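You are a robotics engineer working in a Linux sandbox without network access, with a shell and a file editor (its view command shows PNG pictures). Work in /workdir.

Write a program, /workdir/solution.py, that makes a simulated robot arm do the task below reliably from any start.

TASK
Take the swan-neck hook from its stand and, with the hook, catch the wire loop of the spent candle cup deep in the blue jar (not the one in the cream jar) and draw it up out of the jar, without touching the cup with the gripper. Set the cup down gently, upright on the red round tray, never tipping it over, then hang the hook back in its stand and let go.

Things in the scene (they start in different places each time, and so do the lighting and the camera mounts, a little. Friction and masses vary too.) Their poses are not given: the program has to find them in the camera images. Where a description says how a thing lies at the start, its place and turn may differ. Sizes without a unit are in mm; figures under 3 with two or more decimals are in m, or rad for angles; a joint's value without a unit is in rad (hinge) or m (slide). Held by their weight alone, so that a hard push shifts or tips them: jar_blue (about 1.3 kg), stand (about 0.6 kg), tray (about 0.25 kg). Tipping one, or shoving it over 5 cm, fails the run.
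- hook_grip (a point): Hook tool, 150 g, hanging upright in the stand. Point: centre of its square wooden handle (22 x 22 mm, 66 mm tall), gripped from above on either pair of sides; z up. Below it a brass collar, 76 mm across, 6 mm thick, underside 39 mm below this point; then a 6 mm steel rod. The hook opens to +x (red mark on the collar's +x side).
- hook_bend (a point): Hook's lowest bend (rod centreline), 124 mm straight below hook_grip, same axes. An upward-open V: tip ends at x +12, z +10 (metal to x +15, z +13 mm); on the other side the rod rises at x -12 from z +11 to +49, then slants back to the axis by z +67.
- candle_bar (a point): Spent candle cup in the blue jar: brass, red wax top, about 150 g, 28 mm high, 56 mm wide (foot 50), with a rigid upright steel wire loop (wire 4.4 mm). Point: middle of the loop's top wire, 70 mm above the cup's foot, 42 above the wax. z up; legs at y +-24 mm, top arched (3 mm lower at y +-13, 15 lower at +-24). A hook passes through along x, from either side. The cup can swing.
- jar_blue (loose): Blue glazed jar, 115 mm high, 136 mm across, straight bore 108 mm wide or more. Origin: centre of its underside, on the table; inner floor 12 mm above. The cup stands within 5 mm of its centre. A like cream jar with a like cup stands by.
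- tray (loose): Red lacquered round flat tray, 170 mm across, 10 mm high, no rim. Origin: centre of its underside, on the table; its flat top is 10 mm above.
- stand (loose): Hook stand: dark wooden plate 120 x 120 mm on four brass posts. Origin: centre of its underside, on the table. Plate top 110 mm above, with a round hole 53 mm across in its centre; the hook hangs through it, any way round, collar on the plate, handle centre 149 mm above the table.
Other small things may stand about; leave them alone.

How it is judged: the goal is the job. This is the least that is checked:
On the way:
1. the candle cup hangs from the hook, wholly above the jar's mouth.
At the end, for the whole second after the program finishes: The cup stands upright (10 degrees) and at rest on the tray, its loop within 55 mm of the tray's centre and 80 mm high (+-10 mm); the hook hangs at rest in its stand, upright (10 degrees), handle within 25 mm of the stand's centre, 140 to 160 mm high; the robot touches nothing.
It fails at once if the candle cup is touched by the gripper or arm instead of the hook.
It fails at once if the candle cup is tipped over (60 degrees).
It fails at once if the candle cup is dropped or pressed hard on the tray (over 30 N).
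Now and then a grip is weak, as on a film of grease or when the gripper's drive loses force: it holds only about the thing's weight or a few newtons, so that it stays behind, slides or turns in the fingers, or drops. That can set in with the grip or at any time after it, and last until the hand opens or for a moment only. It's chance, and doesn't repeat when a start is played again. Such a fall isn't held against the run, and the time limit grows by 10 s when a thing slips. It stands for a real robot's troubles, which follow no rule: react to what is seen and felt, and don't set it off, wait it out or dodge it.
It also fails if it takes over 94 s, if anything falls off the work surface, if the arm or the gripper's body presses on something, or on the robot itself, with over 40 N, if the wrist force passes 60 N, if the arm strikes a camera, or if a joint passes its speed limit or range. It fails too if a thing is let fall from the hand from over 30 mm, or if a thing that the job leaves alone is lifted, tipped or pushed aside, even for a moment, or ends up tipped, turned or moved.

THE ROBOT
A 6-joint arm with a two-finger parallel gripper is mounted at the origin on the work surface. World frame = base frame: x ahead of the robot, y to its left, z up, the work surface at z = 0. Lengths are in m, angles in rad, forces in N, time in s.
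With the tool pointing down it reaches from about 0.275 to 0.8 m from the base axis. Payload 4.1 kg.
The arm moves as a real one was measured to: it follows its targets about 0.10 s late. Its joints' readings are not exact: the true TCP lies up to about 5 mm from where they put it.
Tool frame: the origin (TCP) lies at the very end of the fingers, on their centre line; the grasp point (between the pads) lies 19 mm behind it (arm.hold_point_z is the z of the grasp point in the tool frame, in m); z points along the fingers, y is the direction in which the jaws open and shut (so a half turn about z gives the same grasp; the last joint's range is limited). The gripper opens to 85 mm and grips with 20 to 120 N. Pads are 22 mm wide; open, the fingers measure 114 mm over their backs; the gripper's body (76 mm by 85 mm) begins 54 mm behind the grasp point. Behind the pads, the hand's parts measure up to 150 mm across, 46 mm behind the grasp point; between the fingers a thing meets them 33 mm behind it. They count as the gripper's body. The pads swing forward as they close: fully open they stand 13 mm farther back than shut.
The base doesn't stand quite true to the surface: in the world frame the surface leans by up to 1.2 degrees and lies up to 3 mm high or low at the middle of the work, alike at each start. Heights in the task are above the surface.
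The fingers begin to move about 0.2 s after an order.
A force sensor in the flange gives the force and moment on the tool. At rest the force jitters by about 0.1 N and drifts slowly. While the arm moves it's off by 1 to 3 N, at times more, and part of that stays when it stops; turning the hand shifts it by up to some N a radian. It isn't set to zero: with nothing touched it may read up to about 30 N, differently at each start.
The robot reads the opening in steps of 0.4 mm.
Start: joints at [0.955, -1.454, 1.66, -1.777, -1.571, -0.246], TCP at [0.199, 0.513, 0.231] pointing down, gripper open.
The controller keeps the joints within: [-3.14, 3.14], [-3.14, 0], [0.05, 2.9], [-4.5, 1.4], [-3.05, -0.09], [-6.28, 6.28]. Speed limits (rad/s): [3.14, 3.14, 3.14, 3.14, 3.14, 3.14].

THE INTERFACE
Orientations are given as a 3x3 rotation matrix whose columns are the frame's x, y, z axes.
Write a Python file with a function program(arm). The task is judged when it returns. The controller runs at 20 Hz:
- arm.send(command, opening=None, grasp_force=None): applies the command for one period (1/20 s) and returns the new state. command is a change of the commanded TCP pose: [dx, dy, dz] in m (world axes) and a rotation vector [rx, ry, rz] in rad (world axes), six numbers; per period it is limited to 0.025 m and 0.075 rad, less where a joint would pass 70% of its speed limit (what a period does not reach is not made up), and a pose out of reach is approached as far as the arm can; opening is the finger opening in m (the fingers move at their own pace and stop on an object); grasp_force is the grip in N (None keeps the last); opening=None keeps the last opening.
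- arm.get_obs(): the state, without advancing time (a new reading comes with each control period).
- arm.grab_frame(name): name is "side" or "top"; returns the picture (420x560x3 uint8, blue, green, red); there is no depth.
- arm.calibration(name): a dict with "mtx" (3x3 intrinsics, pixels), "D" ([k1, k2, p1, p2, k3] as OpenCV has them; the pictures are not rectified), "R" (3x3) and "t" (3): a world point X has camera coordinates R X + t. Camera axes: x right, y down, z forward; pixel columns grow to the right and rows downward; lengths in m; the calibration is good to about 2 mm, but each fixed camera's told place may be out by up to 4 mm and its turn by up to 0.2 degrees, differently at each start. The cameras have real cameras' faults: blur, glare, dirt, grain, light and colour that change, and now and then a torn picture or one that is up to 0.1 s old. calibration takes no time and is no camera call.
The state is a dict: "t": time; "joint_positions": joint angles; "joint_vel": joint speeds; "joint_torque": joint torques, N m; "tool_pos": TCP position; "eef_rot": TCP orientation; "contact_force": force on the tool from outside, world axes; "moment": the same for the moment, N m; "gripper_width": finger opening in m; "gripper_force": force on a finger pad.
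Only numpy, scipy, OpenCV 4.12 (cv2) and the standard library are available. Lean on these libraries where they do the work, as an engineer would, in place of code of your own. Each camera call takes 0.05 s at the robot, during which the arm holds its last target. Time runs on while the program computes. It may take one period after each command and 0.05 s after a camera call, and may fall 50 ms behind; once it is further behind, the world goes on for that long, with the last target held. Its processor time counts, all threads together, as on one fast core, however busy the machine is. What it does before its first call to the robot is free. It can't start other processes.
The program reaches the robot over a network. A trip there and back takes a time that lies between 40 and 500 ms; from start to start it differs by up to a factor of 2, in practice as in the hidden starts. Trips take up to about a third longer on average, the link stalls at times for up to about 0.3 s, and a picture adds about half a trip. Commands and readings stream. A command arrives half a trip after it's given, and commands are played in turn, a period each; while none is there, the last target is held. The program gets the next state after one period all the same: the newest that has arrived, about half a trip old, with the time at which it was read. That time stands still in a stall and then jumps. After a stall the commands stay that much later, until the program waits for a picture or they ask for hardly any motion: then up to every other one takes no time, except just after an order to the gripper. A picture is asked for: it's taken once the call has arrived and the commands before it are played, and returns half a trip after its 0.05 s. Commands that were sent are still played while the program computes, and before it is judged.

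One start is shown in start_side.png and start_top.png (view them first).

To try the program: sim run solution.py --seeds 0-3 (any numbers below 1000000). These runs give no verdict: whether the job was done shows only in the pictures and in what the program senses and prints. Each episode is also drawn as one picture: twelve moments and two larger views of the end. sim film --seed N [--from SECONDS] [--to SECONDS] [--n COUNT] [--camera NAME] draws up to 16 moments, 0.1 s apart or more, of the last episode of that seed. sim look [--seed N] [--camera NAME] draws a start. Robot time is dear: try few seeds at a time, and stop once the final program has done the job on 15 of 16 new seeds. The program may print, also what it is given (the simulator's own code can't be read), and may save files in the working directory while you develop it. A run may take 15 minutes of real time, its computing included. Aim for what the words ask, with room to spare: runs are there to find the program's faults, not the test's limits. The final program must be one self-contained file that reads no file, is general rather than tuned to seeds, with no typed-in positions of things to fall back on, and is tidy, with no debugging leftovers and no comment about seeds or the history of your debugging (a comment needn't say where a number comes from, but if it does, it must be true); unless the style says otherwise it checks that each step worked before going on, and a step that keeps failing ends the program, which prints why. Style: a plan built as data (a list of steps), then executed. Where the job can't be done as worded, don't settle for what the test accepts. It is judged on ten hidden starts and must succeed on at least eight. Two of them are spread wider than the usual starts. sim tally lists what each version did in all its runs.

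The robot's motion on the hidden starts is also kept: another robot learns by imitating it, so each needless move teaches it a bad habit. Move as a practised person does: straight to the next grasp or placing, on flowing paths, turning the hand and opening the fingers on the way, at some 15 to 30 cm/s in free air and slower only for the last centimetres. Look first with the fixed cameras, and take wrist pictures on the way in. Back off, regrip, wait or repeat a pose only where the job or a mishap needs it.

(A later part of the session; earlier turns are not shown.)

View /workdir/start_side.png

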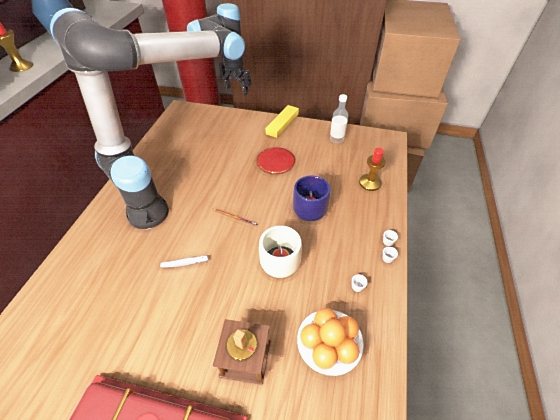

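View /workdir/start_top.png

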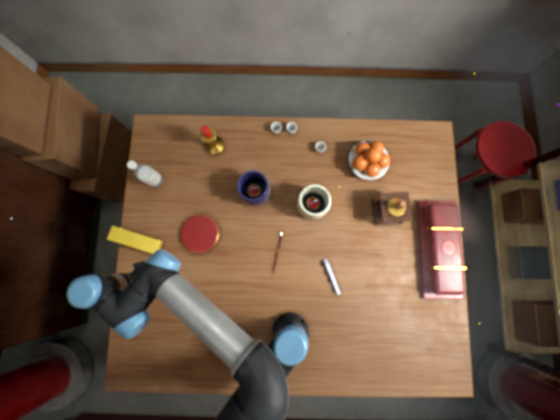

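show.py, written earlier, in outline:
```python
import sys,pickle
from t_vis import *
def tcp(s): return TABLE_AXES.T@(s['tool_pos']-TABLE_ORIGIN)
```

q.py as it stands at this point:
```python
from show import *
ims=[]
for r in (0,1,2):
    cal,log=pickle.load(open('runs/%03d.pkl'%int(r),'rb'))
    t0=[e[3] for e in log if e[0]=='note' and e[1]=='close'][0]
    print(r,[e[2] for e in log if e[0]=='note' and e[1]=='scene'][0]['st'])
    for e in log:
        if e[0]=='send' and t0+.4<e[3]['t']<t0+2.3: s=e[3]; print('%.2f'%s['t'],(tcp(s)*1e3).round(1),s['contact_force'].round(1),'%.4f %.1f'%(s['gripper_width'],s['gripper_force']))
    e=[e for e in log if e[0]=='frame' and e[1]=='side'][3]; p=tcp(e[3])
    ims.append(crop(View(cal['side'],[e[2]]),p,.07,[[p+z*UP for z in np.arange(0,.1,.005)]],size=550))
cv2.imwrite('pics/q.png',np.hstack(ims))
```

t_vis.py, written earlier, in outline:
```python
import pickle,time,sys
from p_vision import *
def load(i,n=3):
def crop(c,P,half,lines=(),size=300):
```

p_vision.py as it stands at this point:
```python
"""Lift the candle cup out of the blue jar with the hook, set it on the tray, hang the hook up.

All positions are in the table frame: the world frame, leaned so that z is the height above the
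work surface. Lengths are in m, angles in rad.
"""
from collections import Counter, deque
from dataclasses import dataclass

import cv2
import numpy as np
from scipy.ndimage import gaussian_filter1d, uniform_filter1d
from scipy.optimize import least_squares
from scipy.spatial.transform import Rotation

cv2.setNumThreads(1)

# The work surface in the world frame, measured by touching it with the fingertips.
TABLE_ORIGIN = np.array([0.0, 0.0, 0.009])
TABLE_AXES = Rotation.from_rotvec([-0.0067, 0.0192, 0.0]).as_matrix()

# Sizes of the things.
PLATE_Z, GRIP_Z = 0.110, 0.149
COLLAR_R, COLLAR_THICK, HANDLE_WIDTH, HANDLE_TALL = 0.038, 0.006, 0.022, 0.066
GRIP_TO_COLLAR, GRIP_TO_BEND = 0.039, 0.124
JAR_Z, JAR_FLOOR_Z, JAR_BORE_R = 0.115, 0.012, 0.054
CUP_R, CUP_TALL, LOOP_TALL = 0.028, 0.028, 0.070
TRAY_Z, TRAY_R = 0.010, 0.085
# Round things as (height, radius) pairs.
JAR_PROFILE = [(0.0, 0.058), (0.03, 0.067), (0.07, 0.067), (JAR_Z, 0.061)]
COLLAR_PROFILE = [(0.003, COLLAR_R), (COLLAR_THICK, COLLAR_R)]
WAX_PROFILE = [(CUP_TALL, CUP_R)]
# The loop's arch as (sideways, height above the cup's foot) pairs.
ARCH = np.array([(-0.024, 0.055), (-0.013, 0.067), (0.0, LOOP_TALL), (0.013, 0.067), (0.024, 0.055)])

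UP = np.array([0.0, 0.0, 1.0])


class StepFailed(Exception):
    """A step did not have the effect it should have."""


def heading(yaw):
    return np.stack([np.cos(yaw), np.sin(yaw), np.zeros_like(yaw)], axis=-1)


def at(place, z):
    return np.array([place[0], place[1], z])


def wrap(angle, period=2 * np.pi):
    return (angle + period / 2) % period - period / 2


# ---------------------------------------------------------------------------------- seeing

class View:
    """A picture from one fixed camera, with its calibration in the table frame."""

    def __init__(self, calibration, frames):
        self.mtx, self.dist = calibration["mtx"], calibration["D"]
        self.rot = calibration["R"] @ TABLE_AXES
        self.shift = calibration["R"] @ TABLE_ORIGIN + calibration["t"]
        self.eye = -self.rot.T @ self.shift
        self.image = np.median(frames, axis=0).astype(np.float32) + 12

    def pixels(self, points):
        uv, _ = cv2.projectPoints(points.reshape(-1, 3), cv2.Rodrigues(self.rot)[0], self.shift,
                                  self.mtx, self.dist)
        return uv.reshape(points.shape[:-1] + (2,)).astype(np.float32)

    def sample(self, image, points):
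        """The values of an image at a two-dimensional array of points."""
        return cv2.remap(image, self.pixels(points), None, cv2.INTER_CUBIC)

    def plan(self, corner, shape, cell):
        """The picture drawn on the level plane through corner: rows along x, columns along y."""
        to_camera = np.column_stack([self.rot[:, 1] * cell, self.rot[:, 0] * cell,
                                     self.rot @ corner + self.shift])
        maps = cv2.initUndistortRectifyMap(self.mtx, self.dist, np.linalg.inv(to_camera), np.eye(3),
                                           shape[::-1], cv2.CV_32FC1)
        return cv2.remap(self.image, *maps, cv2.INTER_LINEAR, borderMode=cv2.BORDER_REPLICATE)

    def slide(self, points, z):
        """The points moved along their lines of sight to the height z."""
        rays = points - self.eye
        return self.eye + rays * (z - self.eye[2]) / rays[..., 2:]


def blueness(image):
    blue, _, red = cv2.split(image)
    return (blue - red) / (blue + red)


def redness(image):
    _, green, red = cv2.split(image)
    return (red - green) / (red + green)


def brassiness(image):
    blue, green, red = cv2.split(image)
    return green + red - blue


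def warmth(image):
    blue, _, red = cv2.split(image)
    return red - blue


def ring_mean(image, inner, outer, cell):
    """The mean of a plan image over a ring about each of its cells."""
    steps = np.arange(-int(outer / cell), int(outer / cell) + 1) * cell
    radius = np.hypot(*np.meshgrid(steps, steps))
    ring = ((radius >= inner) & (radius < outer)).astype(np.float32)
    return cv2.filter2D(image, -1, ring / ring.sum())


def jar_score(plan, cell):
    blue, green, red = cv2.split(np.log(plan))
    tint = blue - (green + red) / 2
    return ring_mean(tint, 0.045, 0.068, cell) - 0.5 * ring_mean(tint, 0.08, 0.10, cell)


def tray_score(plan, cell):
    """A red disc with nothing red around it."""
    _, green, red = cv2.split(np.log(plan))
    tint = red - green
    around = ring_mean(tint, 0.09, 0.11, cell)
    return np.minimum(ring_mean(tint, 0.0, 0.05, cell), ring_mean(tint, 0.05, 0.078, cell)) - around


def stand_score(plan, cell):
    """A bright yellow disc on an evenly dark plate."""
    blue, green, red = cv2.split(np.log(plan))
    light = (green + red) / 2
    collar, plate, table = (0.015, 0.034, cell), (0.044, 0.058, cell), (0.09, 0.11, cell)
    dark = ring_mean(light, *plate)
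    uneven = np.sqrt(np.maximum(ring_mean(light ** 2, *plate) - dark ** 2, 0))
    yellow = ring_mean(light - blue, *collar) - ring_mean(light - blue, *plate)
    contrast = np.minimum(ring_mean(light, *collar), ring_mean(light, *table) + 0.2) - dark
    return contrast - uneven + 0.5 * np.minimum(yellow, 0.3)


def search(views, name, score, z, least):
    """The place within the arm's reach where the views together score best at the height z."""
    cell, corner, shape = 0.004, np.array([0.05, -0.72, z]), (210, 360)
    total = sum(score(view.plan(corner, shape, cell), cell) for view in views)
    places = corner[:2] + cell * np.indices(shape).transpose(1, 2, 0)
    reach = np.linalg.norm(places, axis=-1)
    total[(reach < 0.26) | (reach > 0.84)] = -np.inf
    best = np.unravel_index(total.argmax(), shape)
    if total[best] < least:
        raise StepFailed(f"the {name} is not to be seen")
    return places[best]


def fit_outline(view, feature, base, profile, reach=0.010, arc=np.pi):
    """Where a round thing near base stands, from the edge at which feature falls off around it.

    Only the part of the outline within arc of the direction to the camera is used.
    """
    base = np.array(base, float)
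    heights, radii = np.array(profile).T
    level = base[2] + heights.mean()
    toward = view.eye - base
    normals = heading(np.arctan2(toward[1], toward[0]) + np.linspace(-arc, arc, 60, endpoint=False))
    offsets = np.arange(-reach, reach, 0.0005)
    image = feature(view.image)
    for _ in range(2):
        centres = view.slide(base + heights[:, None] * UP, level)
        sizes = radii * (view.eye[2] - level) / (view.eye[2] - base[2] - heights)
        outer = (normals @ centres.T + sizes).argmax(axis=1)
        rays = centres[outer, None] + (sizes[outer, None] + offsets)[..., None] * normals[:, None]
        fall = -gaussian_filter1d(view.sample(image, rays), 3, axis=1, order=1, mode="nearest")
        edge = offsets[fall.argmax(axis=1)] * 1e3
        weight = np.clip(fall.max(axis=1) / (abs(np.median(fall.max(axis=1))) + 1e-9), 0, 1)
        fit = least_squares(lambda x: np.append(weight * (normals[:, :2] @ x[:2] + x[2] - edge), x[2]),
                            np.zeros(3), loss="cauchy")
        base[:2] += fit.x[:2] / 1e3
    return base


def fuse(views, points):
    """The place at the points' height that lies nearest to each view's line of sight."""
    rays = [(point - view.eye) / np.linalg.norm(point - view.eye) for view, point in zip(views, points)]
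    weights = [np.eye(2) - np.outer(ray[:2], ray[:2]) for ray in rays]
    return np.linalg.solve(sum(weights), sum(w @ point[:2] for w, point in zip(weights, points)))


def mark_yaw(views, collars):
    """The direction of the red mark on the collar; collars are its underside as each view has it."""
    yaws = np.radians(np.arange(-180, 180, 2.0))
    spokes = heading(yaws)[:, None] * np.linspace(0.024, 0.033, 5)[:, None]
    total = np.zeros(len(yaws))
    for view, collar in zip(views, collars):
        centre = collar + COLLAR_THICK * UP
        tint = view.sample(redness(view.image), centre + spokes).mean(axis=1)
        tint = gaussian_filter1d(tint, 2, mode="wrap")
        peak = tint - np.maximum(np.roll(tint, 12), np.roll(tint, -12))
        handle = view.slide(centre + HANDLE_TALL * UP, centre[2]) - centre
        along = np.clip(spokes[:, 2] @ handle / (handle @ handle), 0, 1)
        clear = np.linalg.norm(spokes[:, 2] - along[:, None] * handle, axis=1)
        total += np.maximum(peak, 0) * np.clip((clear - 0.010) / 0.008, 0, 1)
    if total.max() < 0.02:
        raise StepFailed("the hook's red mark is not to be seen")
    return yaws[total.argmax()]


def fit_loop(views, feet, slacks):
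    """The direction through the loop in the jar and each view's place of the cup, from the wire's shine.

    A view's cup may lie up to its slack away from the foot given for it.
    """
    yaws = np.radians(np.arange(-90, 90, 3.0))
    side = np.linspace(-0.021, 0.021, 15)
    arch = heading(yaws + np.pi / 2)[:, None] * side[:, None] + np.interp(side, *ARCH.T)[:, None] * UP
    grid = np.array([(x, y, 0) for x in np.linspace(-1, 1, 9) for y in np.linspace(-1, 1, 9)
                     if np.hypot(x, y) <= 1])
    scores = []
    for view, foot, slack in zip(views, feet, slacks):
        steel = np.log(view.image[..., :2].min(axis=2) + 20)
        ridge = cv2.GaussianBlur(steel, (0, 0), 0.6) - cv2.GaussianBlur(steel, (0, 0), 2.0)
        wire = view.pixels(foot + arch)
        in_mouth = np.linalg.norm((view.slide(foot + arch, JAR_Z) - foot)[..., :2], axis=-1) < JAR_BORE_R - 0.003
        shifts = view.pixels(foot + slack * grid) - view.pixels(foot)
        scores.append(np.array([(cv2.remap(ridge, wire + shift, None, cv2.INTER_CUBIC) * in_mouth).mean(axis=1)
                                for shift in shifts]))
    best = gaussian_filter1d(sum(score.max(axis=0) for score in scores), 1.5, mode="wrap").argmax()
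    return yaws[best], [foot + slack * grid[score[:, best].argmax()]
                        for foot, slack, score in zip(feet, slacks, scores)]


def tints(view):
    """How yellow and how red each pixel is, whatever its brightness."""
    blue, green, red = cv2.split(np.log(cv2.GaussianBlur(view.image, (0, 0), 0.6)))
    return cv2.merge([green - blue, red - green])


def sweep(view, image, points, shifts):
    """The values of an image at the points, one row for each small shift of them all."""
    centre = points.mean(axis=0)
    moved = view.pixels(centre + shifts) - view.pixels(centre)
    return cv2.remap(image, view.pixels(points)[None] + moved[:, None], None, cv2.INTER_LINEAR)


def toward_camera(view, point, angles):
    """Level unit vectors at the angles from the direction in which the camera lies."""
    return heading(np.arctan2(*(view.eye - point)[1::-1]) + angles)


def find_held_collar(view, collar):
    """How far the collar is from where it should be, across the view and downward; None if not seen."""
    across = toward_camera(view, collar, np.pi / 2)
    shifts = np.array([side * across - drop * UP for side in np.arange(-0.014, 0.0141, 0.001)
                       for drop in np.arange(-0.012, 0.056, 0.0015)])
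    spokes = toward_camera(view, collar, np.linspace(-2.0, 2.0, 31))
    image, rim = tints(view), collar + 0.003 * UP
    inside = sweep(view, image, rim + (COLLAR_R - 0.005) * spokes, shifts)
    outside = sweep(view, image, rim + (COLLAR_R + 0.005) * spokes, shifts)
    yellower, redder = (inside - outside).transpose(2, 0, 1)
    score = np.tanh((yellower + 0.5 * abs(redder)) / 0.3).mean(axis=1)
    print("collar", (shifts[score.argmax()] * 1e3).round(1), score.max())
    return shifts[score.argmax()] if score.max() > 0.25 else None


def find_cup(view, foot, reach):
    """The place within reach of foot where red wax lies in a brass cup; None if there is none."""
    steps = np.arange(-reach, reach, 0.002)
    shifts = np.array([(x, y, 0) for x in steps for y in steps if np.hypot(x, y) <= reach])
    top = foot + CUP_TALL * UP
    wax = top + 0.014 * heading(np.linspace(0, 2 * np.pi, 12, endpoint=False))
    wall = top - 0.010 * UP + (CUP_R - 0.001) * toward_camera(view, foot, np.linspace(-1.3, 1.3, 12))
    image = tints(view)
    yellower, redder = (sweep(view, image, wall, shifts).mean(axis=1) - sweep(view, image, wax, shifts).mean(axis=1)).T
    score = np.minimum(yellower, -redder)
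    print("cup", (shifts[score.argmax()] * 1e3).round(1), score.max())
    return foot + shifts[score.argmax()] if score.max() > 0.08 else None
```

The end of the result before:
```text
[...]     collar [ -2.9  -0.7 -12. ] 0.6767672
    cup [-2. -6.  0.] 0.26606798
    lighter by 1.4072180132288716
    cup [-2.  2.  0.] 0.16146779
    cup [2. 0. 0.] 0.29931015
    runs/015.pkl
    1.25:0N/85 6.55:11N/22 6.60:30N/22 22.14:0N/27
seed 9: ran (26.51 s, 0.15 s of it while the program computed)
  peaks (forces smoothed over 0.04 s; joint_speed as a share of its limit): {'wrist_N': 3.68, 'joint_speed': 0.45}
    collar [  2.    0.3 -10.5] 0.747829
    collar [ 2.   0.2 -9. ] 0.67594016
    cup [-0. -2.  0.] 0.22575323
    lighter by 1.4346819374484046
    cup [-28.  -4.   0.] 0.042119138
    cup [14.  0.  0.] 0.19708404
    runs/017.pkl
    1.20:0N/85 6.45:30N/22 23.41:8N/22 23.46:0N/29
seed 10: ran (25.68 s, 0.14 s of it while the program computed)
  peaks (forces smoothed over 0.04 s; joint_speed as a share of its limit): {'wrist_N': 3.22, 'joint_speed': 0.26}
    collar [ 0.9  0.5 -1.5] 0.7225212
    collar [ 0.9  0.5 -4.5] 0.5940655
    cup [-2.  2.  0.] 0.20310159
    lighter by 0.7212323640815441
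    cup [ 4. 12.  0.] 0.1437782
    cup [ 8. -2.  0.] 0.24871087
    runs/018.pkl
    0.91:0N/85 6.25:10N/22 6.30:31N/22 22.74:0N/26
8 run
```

```bash
cd /workdir; cat > q.py <<'E'
from show import *
import sys
rows=[]
for r in sys.argv[1:]:
    cal,log=pickle.load(open('runs/%03d.pkl'%int(r),'rb'))
    sc=[e[2] for e in log if e[0]=='note' and e[1]=='scene'][0]; err=sc['col'][0]-at(sc['st'],PLATE_Z)
    F=[e for e in log if e[0]=='frame'][6:]; ims=[]
    for e in F[:2]:
        v=View(cal['side'],[e[2]]); c=tcp(e[3])+(.0187-.044)*UP+err
        ims.append(crop(v,c-.04*UP,.1,[ring(c,.038)],size=240))
    for e in F[-2:]: ims.append(crop(View(cal[e[1]],[e[2]]),at(sc['tr'],.03),.1,size=240))
    rows.append(np.hstack(ims))
    S=[e[3] for e in log if e[0]=='send']; f=np.array([s['contact_force'] for s in S]); d=np.array([np.linalg.norm(f[i]-np.median(f[max(0,i-20):i+1],0)) for i in range(len(f))]); print(r,d.max().round(1),S[d.argmax()]['t'],(f[d.argmax()]-f[0]).round(1))
cv2.imwrite('pics/q.png',np.vstack([np.hstack(rows[i:i+2]) for i in range(0,len(rows),2)]))
E
python3 q.py 11 12 13 14 15 16 17 18; python3 show.py 13; ls -t pics | head -12
```

View /workdir/pics/q.png

View /workdir/pics/plot_13.png

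```text
11 4.5 2.6417 [ 2.9  1.  -3.3]
12 6.8 6.4833 [-0.6  4.2  6.9]
13 14.2 21.2417 [ 0.8  0.3 12.7]
14 5.7 6.5333 [-4.2  0.6  5. ]
15 10.3 6.55 [ 6.1  0.7 10.4]
16 4.3 4.1167 [-2.3 -6.  -0.5]
17 4.1 20.4083 [ 0.3  0.8 -1.7]
18 8.6 6.25 [0.2 0.8 8.3]
frames.png
plot_13.png
q.png
film_40_10.png
film_40_9.png
film_40_8.png
film_40_7.png
film_40_6.png
film_40_5.png
film_40_4.png
film_40_3.png
film_32_10.png
```

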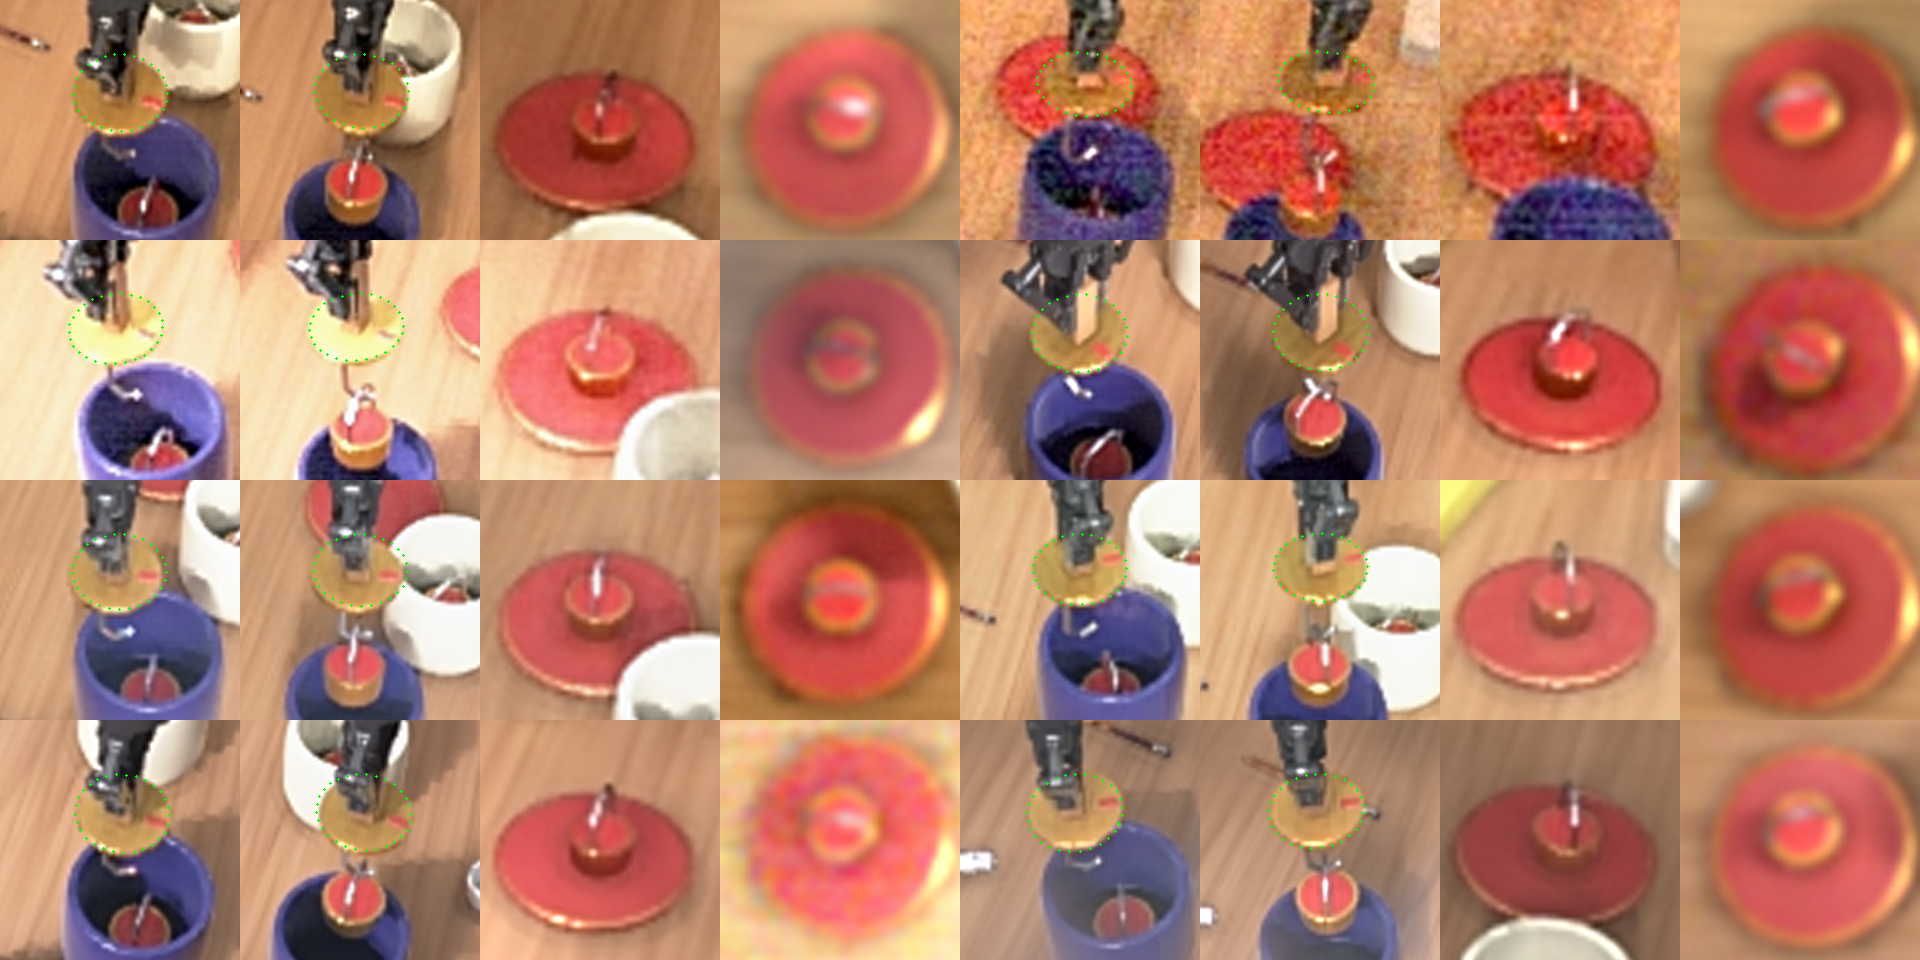

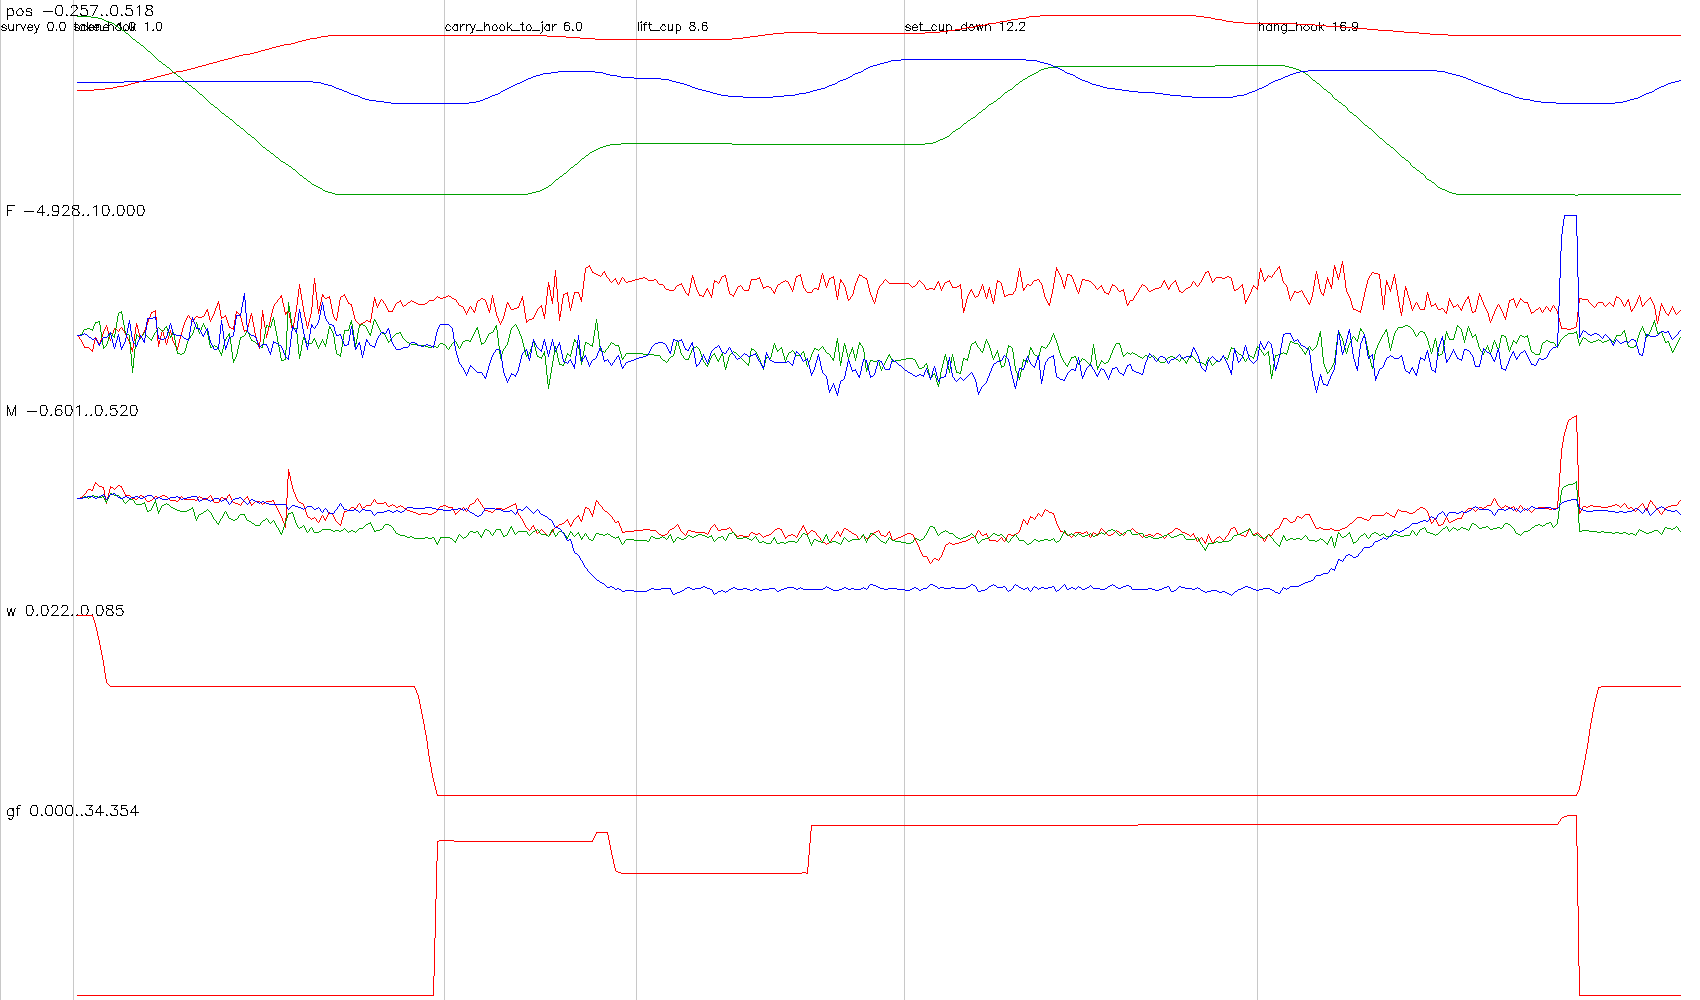

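```bash
cd /workdir; python3 - <<'E'
s=open('p_vision.py').read()
s=s.replace("image, rim = tints(view), collar + 0.003 * UP","image, rim = tints(view), collar")
s=s.replace("(COLLAR_R - 0.005)","(COLLAR_R - 0.003)").replace("(COLLAR_R + 0.005)","(COLLAR_R + 0.006)")
open('p_vision.py','w').write(s)
E
cat > q.py <<'E'
from show import *
for r in [0,1,2,8]+list(range(11,19)):
    cal,log=pickle.load(open('runs/%03d.pkl'%int(r),'rb')); print('run',r)
    sc=[e[2] for e in log if e[0]=='note' and e[1]=='scene'][0]; err=sc['col'][0]-at(sc['st'],PLATE_Z)
    A=[e for e in log if e[0]=='frame']; F=[e for e in A[6:] if e[1]=='side']
    for k,e in enumerate(F[1:6] if r<3 else F[:2]):
        v=View(cal['side'],[e[2]]); c=tcp(e[3])+(.0187-.044)*UP+err
        sh=find_held_collar(v,c)
        if k==0 or r<3: print('   (neg?)',end=''); find_cup(v,c-(.085+.063)*UP,.02)
        if k==0 and sh is not None: print('   corr',round((err+sh-(sc['feet'][0]-at(sc['cup'],.012)))@toward_camera(v,c,np.pi/2)*1e3,1))
    print('   neg tray ',end='');find_cup(View(cal['top'],[A[4][2]]),at(sc['tr'],.01),.05)
    print('   neg tray ',end='');find_cup(View(cal['side'],[A[0][2]]),at(sc['tr'],.01),.05)
E
python3 q.py
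cat p_vision.py p_act.py > press.py; cat >> press.py <<'E'
def program(arm):
    arm.note=lambda *a:None
    j=Job(arm); j.survey(); j.take_hook(); h=j.hand; h.grip_force=20
    for _ in range(10): h.send(h.sent)
    f0=h.state['contact_force'][2]; out=[]
    for i in range(30):
        h.send(h.sent-[0,0,.0001,0,0,0]); out.append(round(h.state['contact_force'][2]-f0,1))
        if out[-1]>42: break
    print(np.array(out),h.state['gripper_force'])
E
sed -i 's/self.hand.arm.note(.*//; s/    arm.note=lambda.*//' press.py; sim run press.py --seeds 0-1
```

```text
run 0
collar [ 5.   0.7 -6. ] 0.66752064
   (neg?)cup [ 6. -4.  0.] -0.03195998
   corr 4.4
collar [ 3.   0.3 -3. ] 0.63136375
   (neg?)cup [ 4. -0.  0.] 0.2954917
collar [ 5.9  1.2 -3. ] 0.3662668
   (neg?)cup [ 8. -4.  0.] 0.32270616
collar [-13.6  -3.2 -46.5] 0.41448957
   (neg?)cup [ 4. 18.  0.] 0.00013144314
collar [ 0.9  0.4 -6. ] 0.6082356
   (neg?)cup [ -6. -18.   0.] 0.0063311756
   neg tray cup [-50.   0.   0.] 0.100752294
   neg tray cup [48. -6.  0.] 0.016931314
run 1
collar [ 14.    0.5 -12. ] 0.3232793
   (neg?)cup [ 8. 18.  0.] 0.020122426
   corr 14.0
collar [  5.    0.  -55.5] 0.11775265
   (neg?)cup [ -8. -18.   0.] 0.0025458932
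collar [ 6.3  7.8 12. ] 0.2691835
   (neg?)cup [-14.  -6.   0.] 0.002997364
collar [  3.   4. -15.] 0.03639997
   (neg?)cup [-16.  12.   0.] -0.0104910135
collar [-12.6  -3.2 -12. ] 0.5591673
   (neg?)cup [ 4. 18.  0.] 0.047290683
   neg tray cup [-48.  12.   0.] 0.063435405
   neg tray cup [38. 32.  0.] 0.03359753
run 2
collar [-14.  -0.  12.] 0.23272477
   (neg?)cup [ 2. -8.  0.] -0.07715316
collar [-14.    0.6 -52.5] 0.32995197
   (neg?)cup [16. -8.  0.] 0.10113483
collar [11.5  8.1  9. ] 0.23828265
   (neg?)cup [18. -8.  0.] 0.002836906
collar [ 10.9   8.8 -55.5] 0.13601473
   (neg?)cup [ 16. -12.   0.] -0.09324014
collar [ 13.5   3.8 -40.5] 0.14629084
   (neg?)cup [-4. 18.  0.] -0.019613266
   neg tray cup [-50.   0.   0.] 0.05058816
   neg tray cup [46. 18.  0.] 0.03991511
run 8
collar [-0.  -0.  -4.5] 0.5230173
   (neg?)cup [8. 4. 0.] 0.061717972
   corr 1.4
collar [-1.9 -0.7 -7.5] 0.40530232
   neg tray cup [-30. -40.   0.] 0.063111946
   neg tray cup [48.  2.  0.] 0.023859292
run 11
collar [ 1.9  0.5 -7.5] 0.7673607
   (neg?)cup [-0. 18.  0.] 0.016359746
   corr 3.5
collar [-0. -0. -9.] 0.69004846
   neg tray cup [ 18. -46.   0.] 0.087094784
   neg tray cup [-48. -14.   0.] 0.014697254
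run 12
collar [ 4.   0.5 -1.5] 0.92553556
   (neg?)cup [16.  2.  0.] 0.1698174
   corr 5.4
collar [ 2.   0.2 -3. ] 0.5685535
   neg tray cup [-50.   0.   0.] 0.05736345
   neg tray cup [-34.  -8.   0.] 0.08553524
run 13
collar [-0.  -0.  -4.5] 0.48541346
   (neg?)cup [ 6. 10.  0.] 0.0827356
   corr 1.4
collar [-1.9 -0.7 -7.5] 0.39716798
   neg tray cup [-30. -40.   0.] 0.063111946
   neg tray cup [48.  2.  0.] 0.023859292
run 14
collar [-2.9 -0.9 -3. ] 0.72703624
   (neg?)cup [10. 16.  0.] -0.0066717267
   corr -2.5
collar [-1.9 -0.5 -4.5] 0.6217182
   neg tray cup [ 32. -38.   0.] 0.10197806
   neg tray cup [-44. -22.   0.] 0.016879993
run 15
collar [-1.9 -0.6 -7.5] 0.70967335
   (neg?)cup [-6. 18.  0.] 0.0691098
   corr -2.0
collar [-3.9 -0.9 -7.5] 0.6363917
   neg tray cup [  0. -50.   0.] 0.1313448
   neg tray cup [48. -2.  0.] 0.01851166
run 16
collar [1.  0.2 0. ] 0.7886385
   (neg?)cup [-12.  16.   0.] -0.01397858
   corr 0.8
collar [-0. -0.  0.] 0.7083205
   neg tray cup [ 38. -32.   0.] 0.056445457
   neg tray cup [ 48. -12.   0.] 0.016971316
run 17
collar [ 2.   0.3 -4.5] 0.71394414
   (neg?)cup [ 2. 18.  0.] 0.05370735
   corr 3.8
collar [ 2.   0.2 -3. ] 0.63749856
   neg tray cup [-48.  12.   0.] 0.119271755
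   neg tray cup [ 48. -12.   0.] 0.026400937
run 18
collar [1.7 1.  3. ] 0.68868303
   (neg?)cup [-12.  16.   0.] 0.001961019
   corr 2.0
collar [0.9 0.5 0. ] 0.55661166
   neg tray cup [-46.  18.   0.] 0.07604313
   neg tray cup [ 48. -12.   0.] 0.024425596
seed 0: ran (7.42 s, 0.1 s of it while the program computed)
  peaks (forces smoothed over 0.04 s; joint_speed as a share of its limit): {'wrist_N': 3.44, 'joint_speed': 0.17}
  printed:
    [-0.3 -0.2  0.6  2.1  0.5 -1.  -1.1 -1.1 -1.  -0.9 -1.2 -1.3 -1.3 -0.9
     -1.2 -0.5 -1.3 -0.8 -1.2 -0.5 -1.1 -0.7 -1.  -1.1 -1.1 -1.1 -0.8 -1.
     -0.7 -0.9] 11.331392079591751
seed 1: ran (7.05 s, 0.12 s of it while the program computed)
  peaks (forces smoothed over 0.04 s; joint_speed as a share of its limit): {'wrist_N': 31.11, 'joint_speed': 0.15}
  printed:
    [ 0.2 -0.4  0.5  1.8  2.9  3.6  4.4  5.2  6.1  7.2  8.2  9.4 10.2 11.3
     12.3 13.3 14.6 15.5 16.6 17.6 18.4 19.1 20.5 21.5 22.5 23.5 25.  25.6
     26.5 27.8] 31.971534490585327
seed 0 drawn, picture: /workdir/pics/film_42_0.png
seed 1 drawn, picture: /workdir/pics/film_42_1.png
2 run
```

```bash
cd /workdir; python3 - <<'E'
s=open('p_vision.py').read()
a=s.index("def find_held_collar"); b=s.index("def find_cup")
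s=s[:a]+'''def collar_tint(view, collar):
    face = collar + COLLAR_THICK * UP + 0.028 * toward_camera(view, collar, np.linspace(-2.0, 2.0, 21))
    return np.median(view.sample(tints(view), face[None])[0], axis=0)


def find_held_collar(view, collar, brass):
    """How far the collar is from where it should be, across the view and downward; None if not seen."""
    across = toward_camera(view, collar, np.pi / 2)
    shifts = np.array([side * across - drop * UP for side in np.arange(-0.014, 0.0141, 0.001)
                       for drop in np.arange(-0.012, 0.056, 0.0015)])
    spokes = toward_camera(view, collar, np.linspace(-2.0, 2.0, 31))
    yellower, redder = cv2.split(tints(view) - brass)
    likeness = 1 / (1 + (np.hypot(np.minimum(yellower, 0), 1.5 * redder) / (SIG * brass[0])) ** 2)
    inside, outside = (sweep(view, likeness, collar + radius * spokes, shifts).mean(axis=1)
                       for radius in (COLLAR_R - 0.004, COLLAR_R + 0.006))
    score = inside - outside
    print("collar", (shifts[score.argmax()] * 1e3).round(1), score.max().round(2),end=' ')
    return shifts[score.argmax()] if score.max() > 0.2 else None
SIG=.4

'''+s[b:]
open('p_vision.py','w').write(s)
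E
cat > q.py <<'E'
from show import *
import p_vision
for r in [0,1,2,8]+list(range(11,19)):
    cal,log=pickle.load(open('runs/%03d.pkl'%int(r),'rb')); 
    sc=[e[2] for e in log if e[0]=='note' and e[1]=='scene'][0]; err=sc['col'][0]-at(sc['st'],PLATE_Z)
    A=[e for e in log if e[0]=='frame']; F=[e for e in A[6:] if e[1]=='side']
    br=collar_tint(View(cal['side'],[e[2] for e in A[:6] if e[1]=='side']),sc['col'][0]); print('run',r,br)
    for k,e in enumerate(F[1:6] if r<3 else F[:2]):
        v=View(cal['side'],[e[2]]); c=tcp(e[3])+(.0187-.044)*UP+err
        for p_vision.SIG in(.3,.5): sh=find_held_collar(v,c,br)
        print()
E
python3 q.py
```

```text
run 0 [0.4982946  0.23080797]
collar [4.  0.5 3. ] 0.48 collar [4.  0.5 1.5] 0.42 
collar [7.  0.7 0. ] 0.43 collar [6.  0.6 0. ] 0.42 
collar [ 2.9  0.6 -3. ] 0.18 collar [ 2.9  0.6 -4.5] 0.16 
collar [10.7  2.5 -9. ] 0.27 collar [ 10.7   2.5 -10.5] 0.18 
collar [ 2.7  1.3 -1.5] 0.53 collar [ 1.8  0.9 -3. ] 0.44 
run 1 [0.5250521  0.29505974]
collar [10.   0.4  0. ] 0.06 collar [ 5.   0.2 -1.5] 0.09 
collar [  7.    0.  -55.5] 0.04 collar [  7.    0.  -55.5] 0.06 
collar [-6.9 -8.5 12. ] 0.04 collar [-6.9 -8.5 12. ] 0.08 
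collar [  3.   4. -21.] 0.01 collar [  3.   4. -21.] 0.01 
collar [-13.6  -3.5 -31.5] 0.17 collar [-13.6  -3.5 -31.5] 0.12 
run 2 [0.50838387 0.36255184]
collar [-14.  -0.  12.] 0.03 collar [-14.  -0.  12.] 0.05 
collar [-14.    0.6 -45. ] 0.05 collar [-14.    0.6 -45. ] 0.08 
collar [ 4.9  3.5 10.5] 0.03 collar [ 4.9  3.5 10.5] 0.06 
collar [-10.9  -8.8  10.5] 0.0 collar [-10.9  -8.8  10.5] 0.01 
collar [ 9.6  2.7 12. ] 0.08 collar [ 9.6  2.7 12. ] 0.12 
run 8 [0.35880387 0.01105963]
collar [1.9 0.7 3. ] 0.52 collar [-0. -0.  0.] 0.43 
collar [-0.9 -0.3 -3. ] 0.41 collar [-0.9 -0.3 -3. ] 0.36 
run 11 [0.6219661  0.30534515]
collar [-1.  -0.2 -1.5] 0.6 collar [-1.  -0.2 -3. ] 0.51 
collar [-0. -0. -6.] 0.53 collar [-0. -0. -9.] 0.42 
run 12 [0.6793147 0.3472575]
collar [4.  0.5 6. ] 0.54 collar [3.  0.4 4.5] 0.59 
collar [ 2.   0.2 -1.5] 0.27 collar [ 3.   0.3 -6. ] 0.22 
run 13 [0.35880387 0.01105963]
collar [0.9 0.4 1.5] 0.46 collar [0.9 0.4 0. ] 0.4 
collar [-0.9 -0.3 -1.5] 0.4 collar [-0.9 -0.3 -3. ] 0.35 
run 14 [0.51589775 0.22807917]
collar [-1.9 -0.6  1.5] 0.58 collar [-1.9 -0.6  1.5] 0.5 
collar [-1.9 -0.5  0. ] 0.54 collar [-1.9 -0.5 -1.5] 0.39 
run 15 [0.46241954 0.21146847]
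collar [-3.8 -1.1  1.5] 0.55 collar [-3.8 -1.1 -1.5] 0.5 
collar [-3.9 -0.9 -6. ] 0.55 collar [-3.9 -0.9 -6. ] 0.46 
run 16 [0.53029233 0.12754424]
collar [1.  0.2 4.5] 0.48 collar [1.  0.2 4.5] 0.47 
collar [-0. -0.  0.] 0.44 collar [-0. -0.  0.] 0.42 
run 17 [0.4748485  0.22934516]
collar [1.  0.2 3. ] 0.6 collar [1.  0.2 1.5] 0.53 
collar [3.  0.3 0. ] 0.56 collar [ 3.   0.3 -1.5] 0.47 
run 18 [0.25060028 0.19853301]
collar [0.9 0.5 3. ] 0.44 collar [0.9 0.5 1.5] 0.4 
collar [  2.7   1.4 -13.5] 0.1 collar [  2.7   1.4 -13.5] 0.09
```

```bash
cd /workdir; python3 - <<'E'
s=open('p_vision.py').read()
a=s.index("    yellower, redder = cv2.split(tints(view) - brass)"); b=s.index('    print("collar"')
s=s[:a]+'''    yellow, red = cv2.split(tints(view))
    likeness = np.minimum(yellow, brass[0] + 0.15) - 1.5 * abs(red - brass[1])
    image = cv2.merge([likeness, np.log(view.image.sum(axis=2))])
    rings = [sweep(view, image, collar + (COLLAR_R + out) * spokes, shifts) for out in (-0.004, -0.001, 0.002, 0.006)]
    score = np.tanh((rings[0] - rings[3])[..., 0] / 0.2).mean(axis=1)
    score *= 1 + SIG * np.tanh(abs(rings[1] - rings[2])[..., 1] / 0.1).mean(axis=1)
'''+s[b:]
open('p_vision.py','w').write(s)
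E
sed -i 's/in(.3,.5)/in(0,1,3)/' q.py; python3 q.py
```

```text
run 0 [0.4982946  0.23080797]
collar [ 5.   0.7 -6. ] 0.79 collar [ 4.   0.5 -4.5] 1.34 collar [ 4.   0.5 -4.5] 2.47 
collar [ 3.   0.3 -4.5] 0.74 collar [3.  0.3 1.5] 1.29 collar [3.  0.3 1.5] 2.47 
collar [ 2.   0.4 -4.5] 0.35 collar [ 4.9  1.  -1.5] 0.54 collar [ 4.9  1.  -1.5] 0.95 
collar [10.7  2.5 -9. ] 0.51 collar [ 9.7  2.3 -7.5] 0.75 collar [ 9.7  2.3 -7.5] 1.27 
collar [ 4.5  2.2 -4.5] 0.66 collar [ 1.8  0.9 -3. ] 1.18 collar [ 1.8  0.9 -1.5] 2.29 
run 1 [0.5250521  0.29505974]
collar [  1.    0.  -13.5] 0.38 collar [ 14.    0.5 -12. ] 0.52 collar [ 14.    0.5 -12. ] 0.81 
collar [  8.    0.  -55.5] 0.21 collar [  8.    0.  -55.5] 0.25 collar [  8.    0.  -55.5] 0.34 
collar [-5.7 -7.   6. ] 0.39 collar [ 3.2  3.9 12. ] 0.49 collar [ 6.3  7.8 12. ] 0.71 
collar [  3.    4.  -19.5] 0.07 collar [  3.    4.  -19.5] 0.09 collar [  2.4   3.2 -21. ] 0.11 
collar [-13.6  -3.5 -28.5] 0.38 collar [-13.6  -3.5 -28.5] 0.52 collar [-13.6  -3.5 -28.5] 0.8 
run 2 [0.50838387 0.36255184]
collar [-14.  -0.  12.] 0.34 collar [-14.  -0.  12.] 0.51 collar [-14.  -0.  12.] 0.84 
collar [-13.    0.6 -51. ] 0.45 collar [-14.    0.6 -52.5] 0.64 collar [-13.    0.6 -52.5] 1.05 
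collar [4.9 3.5 4.5] 0.25 collar [9.8 6.9 6. ] 0.31 collar [ 5.7  4.  10.5] 0.44 
collar [-10.9  -8.8   9. ] 0.08 collar [-10.9  -8.8   9. ] 0.09 collar [-10.9  -8.8   9. ] 0.1 
collar [11.6  3.2 12. ] 0.41 collar [11.6  3.2 12. ] 0.69 collar [11.6  3.2 12. ] 1.26 
run 8 [0.35880387 0.01105963]
collar [-0. -0. -3.] 0.77 collar [ 0.9  0.4 -3. ] 1.11 collar [ 0.9  0.4 -3. ] 1.81 
collar [-1.9 -0.7 -4.5] 0.74 collar [-1.9 -0.7 -3. ] 1.14 collar [-1.9 -0.7 -1.5] 1.99 
run 11 [0.6219661  0.30534515]
collar [ 2.9  0.7 -9. ] 0.83 collar [-0. -0. -6.] 1.47 collar [-0. -0. -6.] 2.84 
collar [ 2.   0.4 -4.5] 0.88 collar [-0.  -0.  -4.5] 1.6 collar [-0.  -0.  -4.5] 3.09 
run 12 [0.6793147 0.3472575]
collar [3.  0.4 0. ] 1.0 collar [2.  0.3 0. ] 1.67 collar [2.  0.3 0. ] 3.01 
collar [ 13.9   1.5 -54. ] 0.56 collar [ 3.   0.3 -1.5] 0.93 collar [ 3.   0.3 -1.5] 1.71 
run 13 [0.35880387 0.01105963]
collar [-0. -0. -3.] 0.72 collar [ 0.9  0.4 -1.5] 0.99 collar [ 0.9  0.4 -1.5] 1.55 
collar [-1.9 -0.7 -4.5] 0.73 collar [-1.9 -0.7 -1.5] 1.08 collar [-1.9 -0.7 -1.5] 1.86 
run 14 [0.51589775 0.22807917]
collar [-1.  -0.3 -4.5] 0.87 collar [-1.  -0.3 -1.5] 1.56 collar [-1.  -0.3 -1.5] 2.97 
collar [-0. -0. -9.] 0.76 collar [-1.  -0.3  0. ] 1.19 collar [-1.  -0.3  0. ] 2.14 
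run 15 [0.46241954 0.21146847]
collar [-0.  -0.  -7.5] 0.8 collar [-2.9 -0.8 -3. ] 1.39 collar [-2.9 -0.8 -3. ] 2.66 
collar [-1.  -0.2 -6. ] 0.86 collar [-1.  -0.2 -6. ] 1.45 collar [-3.9 -0.9 -6. ] 2.73 
run 16 [0.53029233 0.12754424]
collar [4.9 1.1 1.5] 0.9 collar [2.  0.4 3. ] 1.54 collar [ 1.   0.2 -1.5] 2.91 
collar [ 3.   0.5 -1.5] 0.88 collar [ 1.   0.2 -1.5] 1.58 collar [ 1.   0.2 -1.5] 3.03 
run 17 [0.4748485  0.22934516]
collar [ 3.9  0.7 -7.5] 0.77 collar [-0. -0.  0.] 1.27 collar [-0. -0.  0.] 2.35 
collar [3.  0.3 0. ] 0.73 collar [3.  0.3 1.5] 1.24 collar [3.  0.3 1.5] 2.27 
run 18 [0.25060028 0.19853301]
collar [2.6 1.5 1.5] 0.73 collar [1.7 1.  6. ] 1.29 collar [1.7 1.  6. ] 2.41 
collar [1.8 0.9 3. ] 0.57 collar [1.8 0.9 4.5] 0.96 collar [1.8 0.9 4.5] 1.76
```

```bash
cd /workdir; python3 - <<'E'
s=open('p_vision.py').read()
s=s.replace("from dataclasses import dataclass\n","from dataclasses import dataclass\nfrom typing import Callable\n")
a=s.index("def find_held_collar"); b=s.index("def find_cup")
s=s[:a]+'''def find_collar(view, collar, brass):
    """How far the collar is from where it should be, across the view and downward; None if not seen."""
    across = toward_camera(view, collar, np.pi / 2)
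    shifts = np.array([side * across - drop * UP for side in np.arange(-0.014, 0.0141, 0.001)
                       for drop in np.arange(-0.012, 0.056, 0.0015)])
    spokes = toward_camera(view, collar, np.linspace(-2.0, 2.0, 31))
    yellow, red = cv2.split(tints(view))
    likeness = np.minimum(yellow, brass[0] + 0.15) - 1.5 * abs(red - brass[1])
    light = np.log(view.image.sum(axis=2))

    def contrast(image, inner, outer):
        return (sweep(view, image, collar + (COLLAR_R + inner) * spokes, shifts)
                - sweep(view, image, collar + (COLLAR_R + outer) * spokes, shifts))

    brass_inside = np.tanh(contrast(likeness, -0.004, 0.006) / 0.2).mean(axis=1)
    sharp_edge = np.tanh(abs(contrast(light, -0.001, 0.002)) / 0.1).mean(axis=1)
    score = brass_inside * (0.25 + 0.75 * sharp_edge)
    print("collar", (shifts[score.argmax()] * 1e3).round(1), score.max().round(2))  #DBG
    return shifts[score.argmax()] if score.max() > 0.22 else None


'''+s[b:]
a=s.index("def find_cup")
s=s[:a]+'''def sees_cup(view, foot, reach):
    """Whether red wax lies in a brass cup within reach of foot."""
    steps = np.arange(-reach, reach, 0.002)
    shifts = np.array([(x, y, 0) for x in steps for y in steps if np.hypot(x, y) <= reach])
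    top = foot + CUP_TALL * UP
    wax = top + 0.014 * heading(np.linspace(0, 2 * np.pi, 12, endpoint=False))
    wall = top - 0.010 * UP + (CUP_R - 0.001) * toward_camera(view, foot, np.linspace(-1.3, 1.3, 12))
    image = tints(view)
    yellower, redder = (sweep(view, image, wall, shifts) - sweep(view, image, wax, shifts)).mean(axis=1).T
    print("cup", (shifts[np.minimum(yellower, -redder).argmax()] * 1e3).round(1), np.minimum(yellower, -redder).max().round(2))  #DBG
    return np.minimum(yellower, -redder).max() > 0.11


def sees_wax_in_jar(view, foot):
    circle = heading(np.linspace(0, 2 * np.pi, 24, endpoint=False))
    wax, floor = view.sample(redness(view.image), foot + CUP_TALL * UP + [0.015 * circle, 0.040 * circle])
    print("wax", np.median(wax) - np.median(floor))  #DBG
    return np.median(wax) - np.median(floor) > 0.04
'''
s=s.replace('''    """The place within the arm's reach where the views together score best at the height z."""''','''    """The place within the arm's reach that scores best at the height z, and the views that show it."""''')
s=s.replace('''    total = sum(score(view.plan(corner, shape, cell), cell) for view in views)
''','''    scores = [score(view.plan(corner, shape, cell), cell) for view in views]
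    total = np.maximum(scores, 0).sum(axis=0)
''')
s=s.replace('''    return places[best]
''','''    far = np.linalg.norm(places - places[best], axis=-1) > 0.08  #DBG
    print(name, places[best].round(3), [round(float(s[best]), 2) for s in scores], "next", total[far].max().round(2))  #DBG
    return places[best], [view for view, own in zip(views, scores) if own[best] > 0.1 * total[best]]
''')
open('p_vision.py','w').write(s)
E
cat > q.py <<'E'
from t_vis import *
for i in range(16):
    V=load(i); print(i)
    search(V,'stand',stand_score,.113,.1); jar,_=search(V,'jar',jar_score,.113,.1); tr,_=search(V,'tray',tray_score,.01,.1)
    sees_wax_in_jar(V[1],fit_outline(V[1],warmth,at(jar,JAR_FLOOR_Z),WAX_PROFILE,.014)); sees_cup(V[1],at(tr,.01),.03)
E
python3 q.py | paste - - - - - - 
```

```text
0	stand [0.422 0.348] [0.3, 0.49] next 0.18	jar [ 0.686 -0.004] [0.56, 0.48] next 0.26	tray [ 0.362 -0.436] [0.51, 0.27] next 0.31	wax 0.36721477	cup [-10. -18.   0.] 0.0
1	stand [0.37  0.452] [-0.13, 0.57] next 0.19	jar [ 0.698 -0.084] [0.26, 0.64] next 0.29	tray [ 0.41  -0.292] [0.41, 0.5] next 0.38	wax 0.4346995	cup [28.  2.  0.] 0.01
2	stand [ 0.534 -0.384] [0.5, 0.36] next 0.24	jar [0.602 0.092] [0.57, 0.64] next 0.25	tray [0.462 0.408] [0.56, 0.52] next 0.37	wax 0.36948094	cup [ 14. -10.   0.] 0.03
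3	stand [ 0.426 -0.348] [0.4, 0.46] next 0.13	jar [ 0.566 -0.156] [0.47, 0.44] next 0.24	tray [0.498 0.32 ] [0.6, 0.5] next 0.36	wax 0.38846746	cup [-20.   2.   0.] 0.02
4	stand [ 0.422 -0.388] [0.49, 0.4] next 0.17	jar [0.598 0.168] [0.53, 0.53] next 0.24	tray [0.546 0.392] [0.56, 0.58] next 0.42	wax 0.38712895	cup [28.  0.  0.] 0.01
5	stand [ 0.43  -0.252] [0.23, 0.49] next 0.16	jar [ 0.438 -0.048] [0.44, 0.48] next 0.28	tray [0.518 0.296] [0.41, 0.48] next 0.39	wax 0.3784701	cup [-4. 16.  0.] 0.0
6	stand [ 0.462 -0.4  ] [0.35, 0.32] next 0.19	jar [ 0.55  -0.212] [0.52, 0.51] next 0.27	tray [0.534 0.484] [0.67, 0.57] next 0.45	wax 0.36239204	cup [-28.  -6.   0.] 0.05
7	stand [ 0.414 -0.456] [0.41, -0.17] next 0.13	jar [ 0.546 -0.048] [0.45, 0.5] next 0.25	tray [0.482 0.492] [0.58, 0.5] next 0.36	wax 0.30928698	cup [18. -2.  0.] 0.0
8	stand [ 0.47  -0.332] [0.4, 0.56] next 0.17	jar [ 0.558 -0.112] [0.35, 0.75] next 0.31	tray [0.498 0.228] [0.42, 0.5] next 0.39	wax 0.53345704	cup [  2. -12.   0.] 0.01
9	stand [ 0.502 -0.344] [0.38, 0.21] next 0.17	jar [ 0.634 -0.164] [0.47, 0.45] next 0.24	tray [0.454 0.38 ] [0.5, 0.42] next 0.33	wax 0.3369545	cup [-6.  4.  0.] 0.04
10	stand [ 0.482 -0.36 ] [0.24, 0.34] next 0.19	jar [ 0.446 -0.184] [0.32, 0.47] next 0.24	tray [0.586 0.344] [0.45, 0.41] next 0.29	wax 0.41689464	cup [ 4. 28.  0.] 0.0
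11	stand [0.334 0.276] [0.15, 0.31] next 0.13	jar [0.646 0.104] [0.36, 0.32] next 0.16	tray [ 0.502 -0.388] [0.33, 0.08] next 0.22	wax 0.1873902	cup [ 10. -12.   0.] 0.01
12	stand [ 0.382 -0.284] [0.32, 0.48] next 0.17	jar [0.638 0.088] [0.52, 0.59] next 0.24	tray [0.514 0.444] [0.48, 0.53] next 0.4	wax 0.37817064	cup [  4. -28.   0.] 0.01
13	stand [0.374 0.392] [0.29, 0.51] next 0.17	jar [ 0.654 -0.06 ] [0.54, 0.48] next 0.23	tray [ 0.43  -0.368] [0.5, 0.35] next 0.29	wax 0.39899534	cup [ 4. -6.  0.] 0.04
14	stand [0.566 0.42 ] [0.28, 0.56] next 0.28	jar [0.506 0.044] [0.38, 0.54] next 0.26	tray [ 0.546 -0.384] [0.34, 0.44] next 0.32	wax 0.3869203	cup [20. -6.  0.] 0.02
15	stand [ 0.598 -0.368] [0.55, 0.6] next 0.16	jar [0.682 0.148] [0.53, 0.59] next 0.25	tray [0.562 0.32 ] [0.56, 0.52] next 0.38	wax 0.31583554	cup [-14. -26.   0.] 0.01
```

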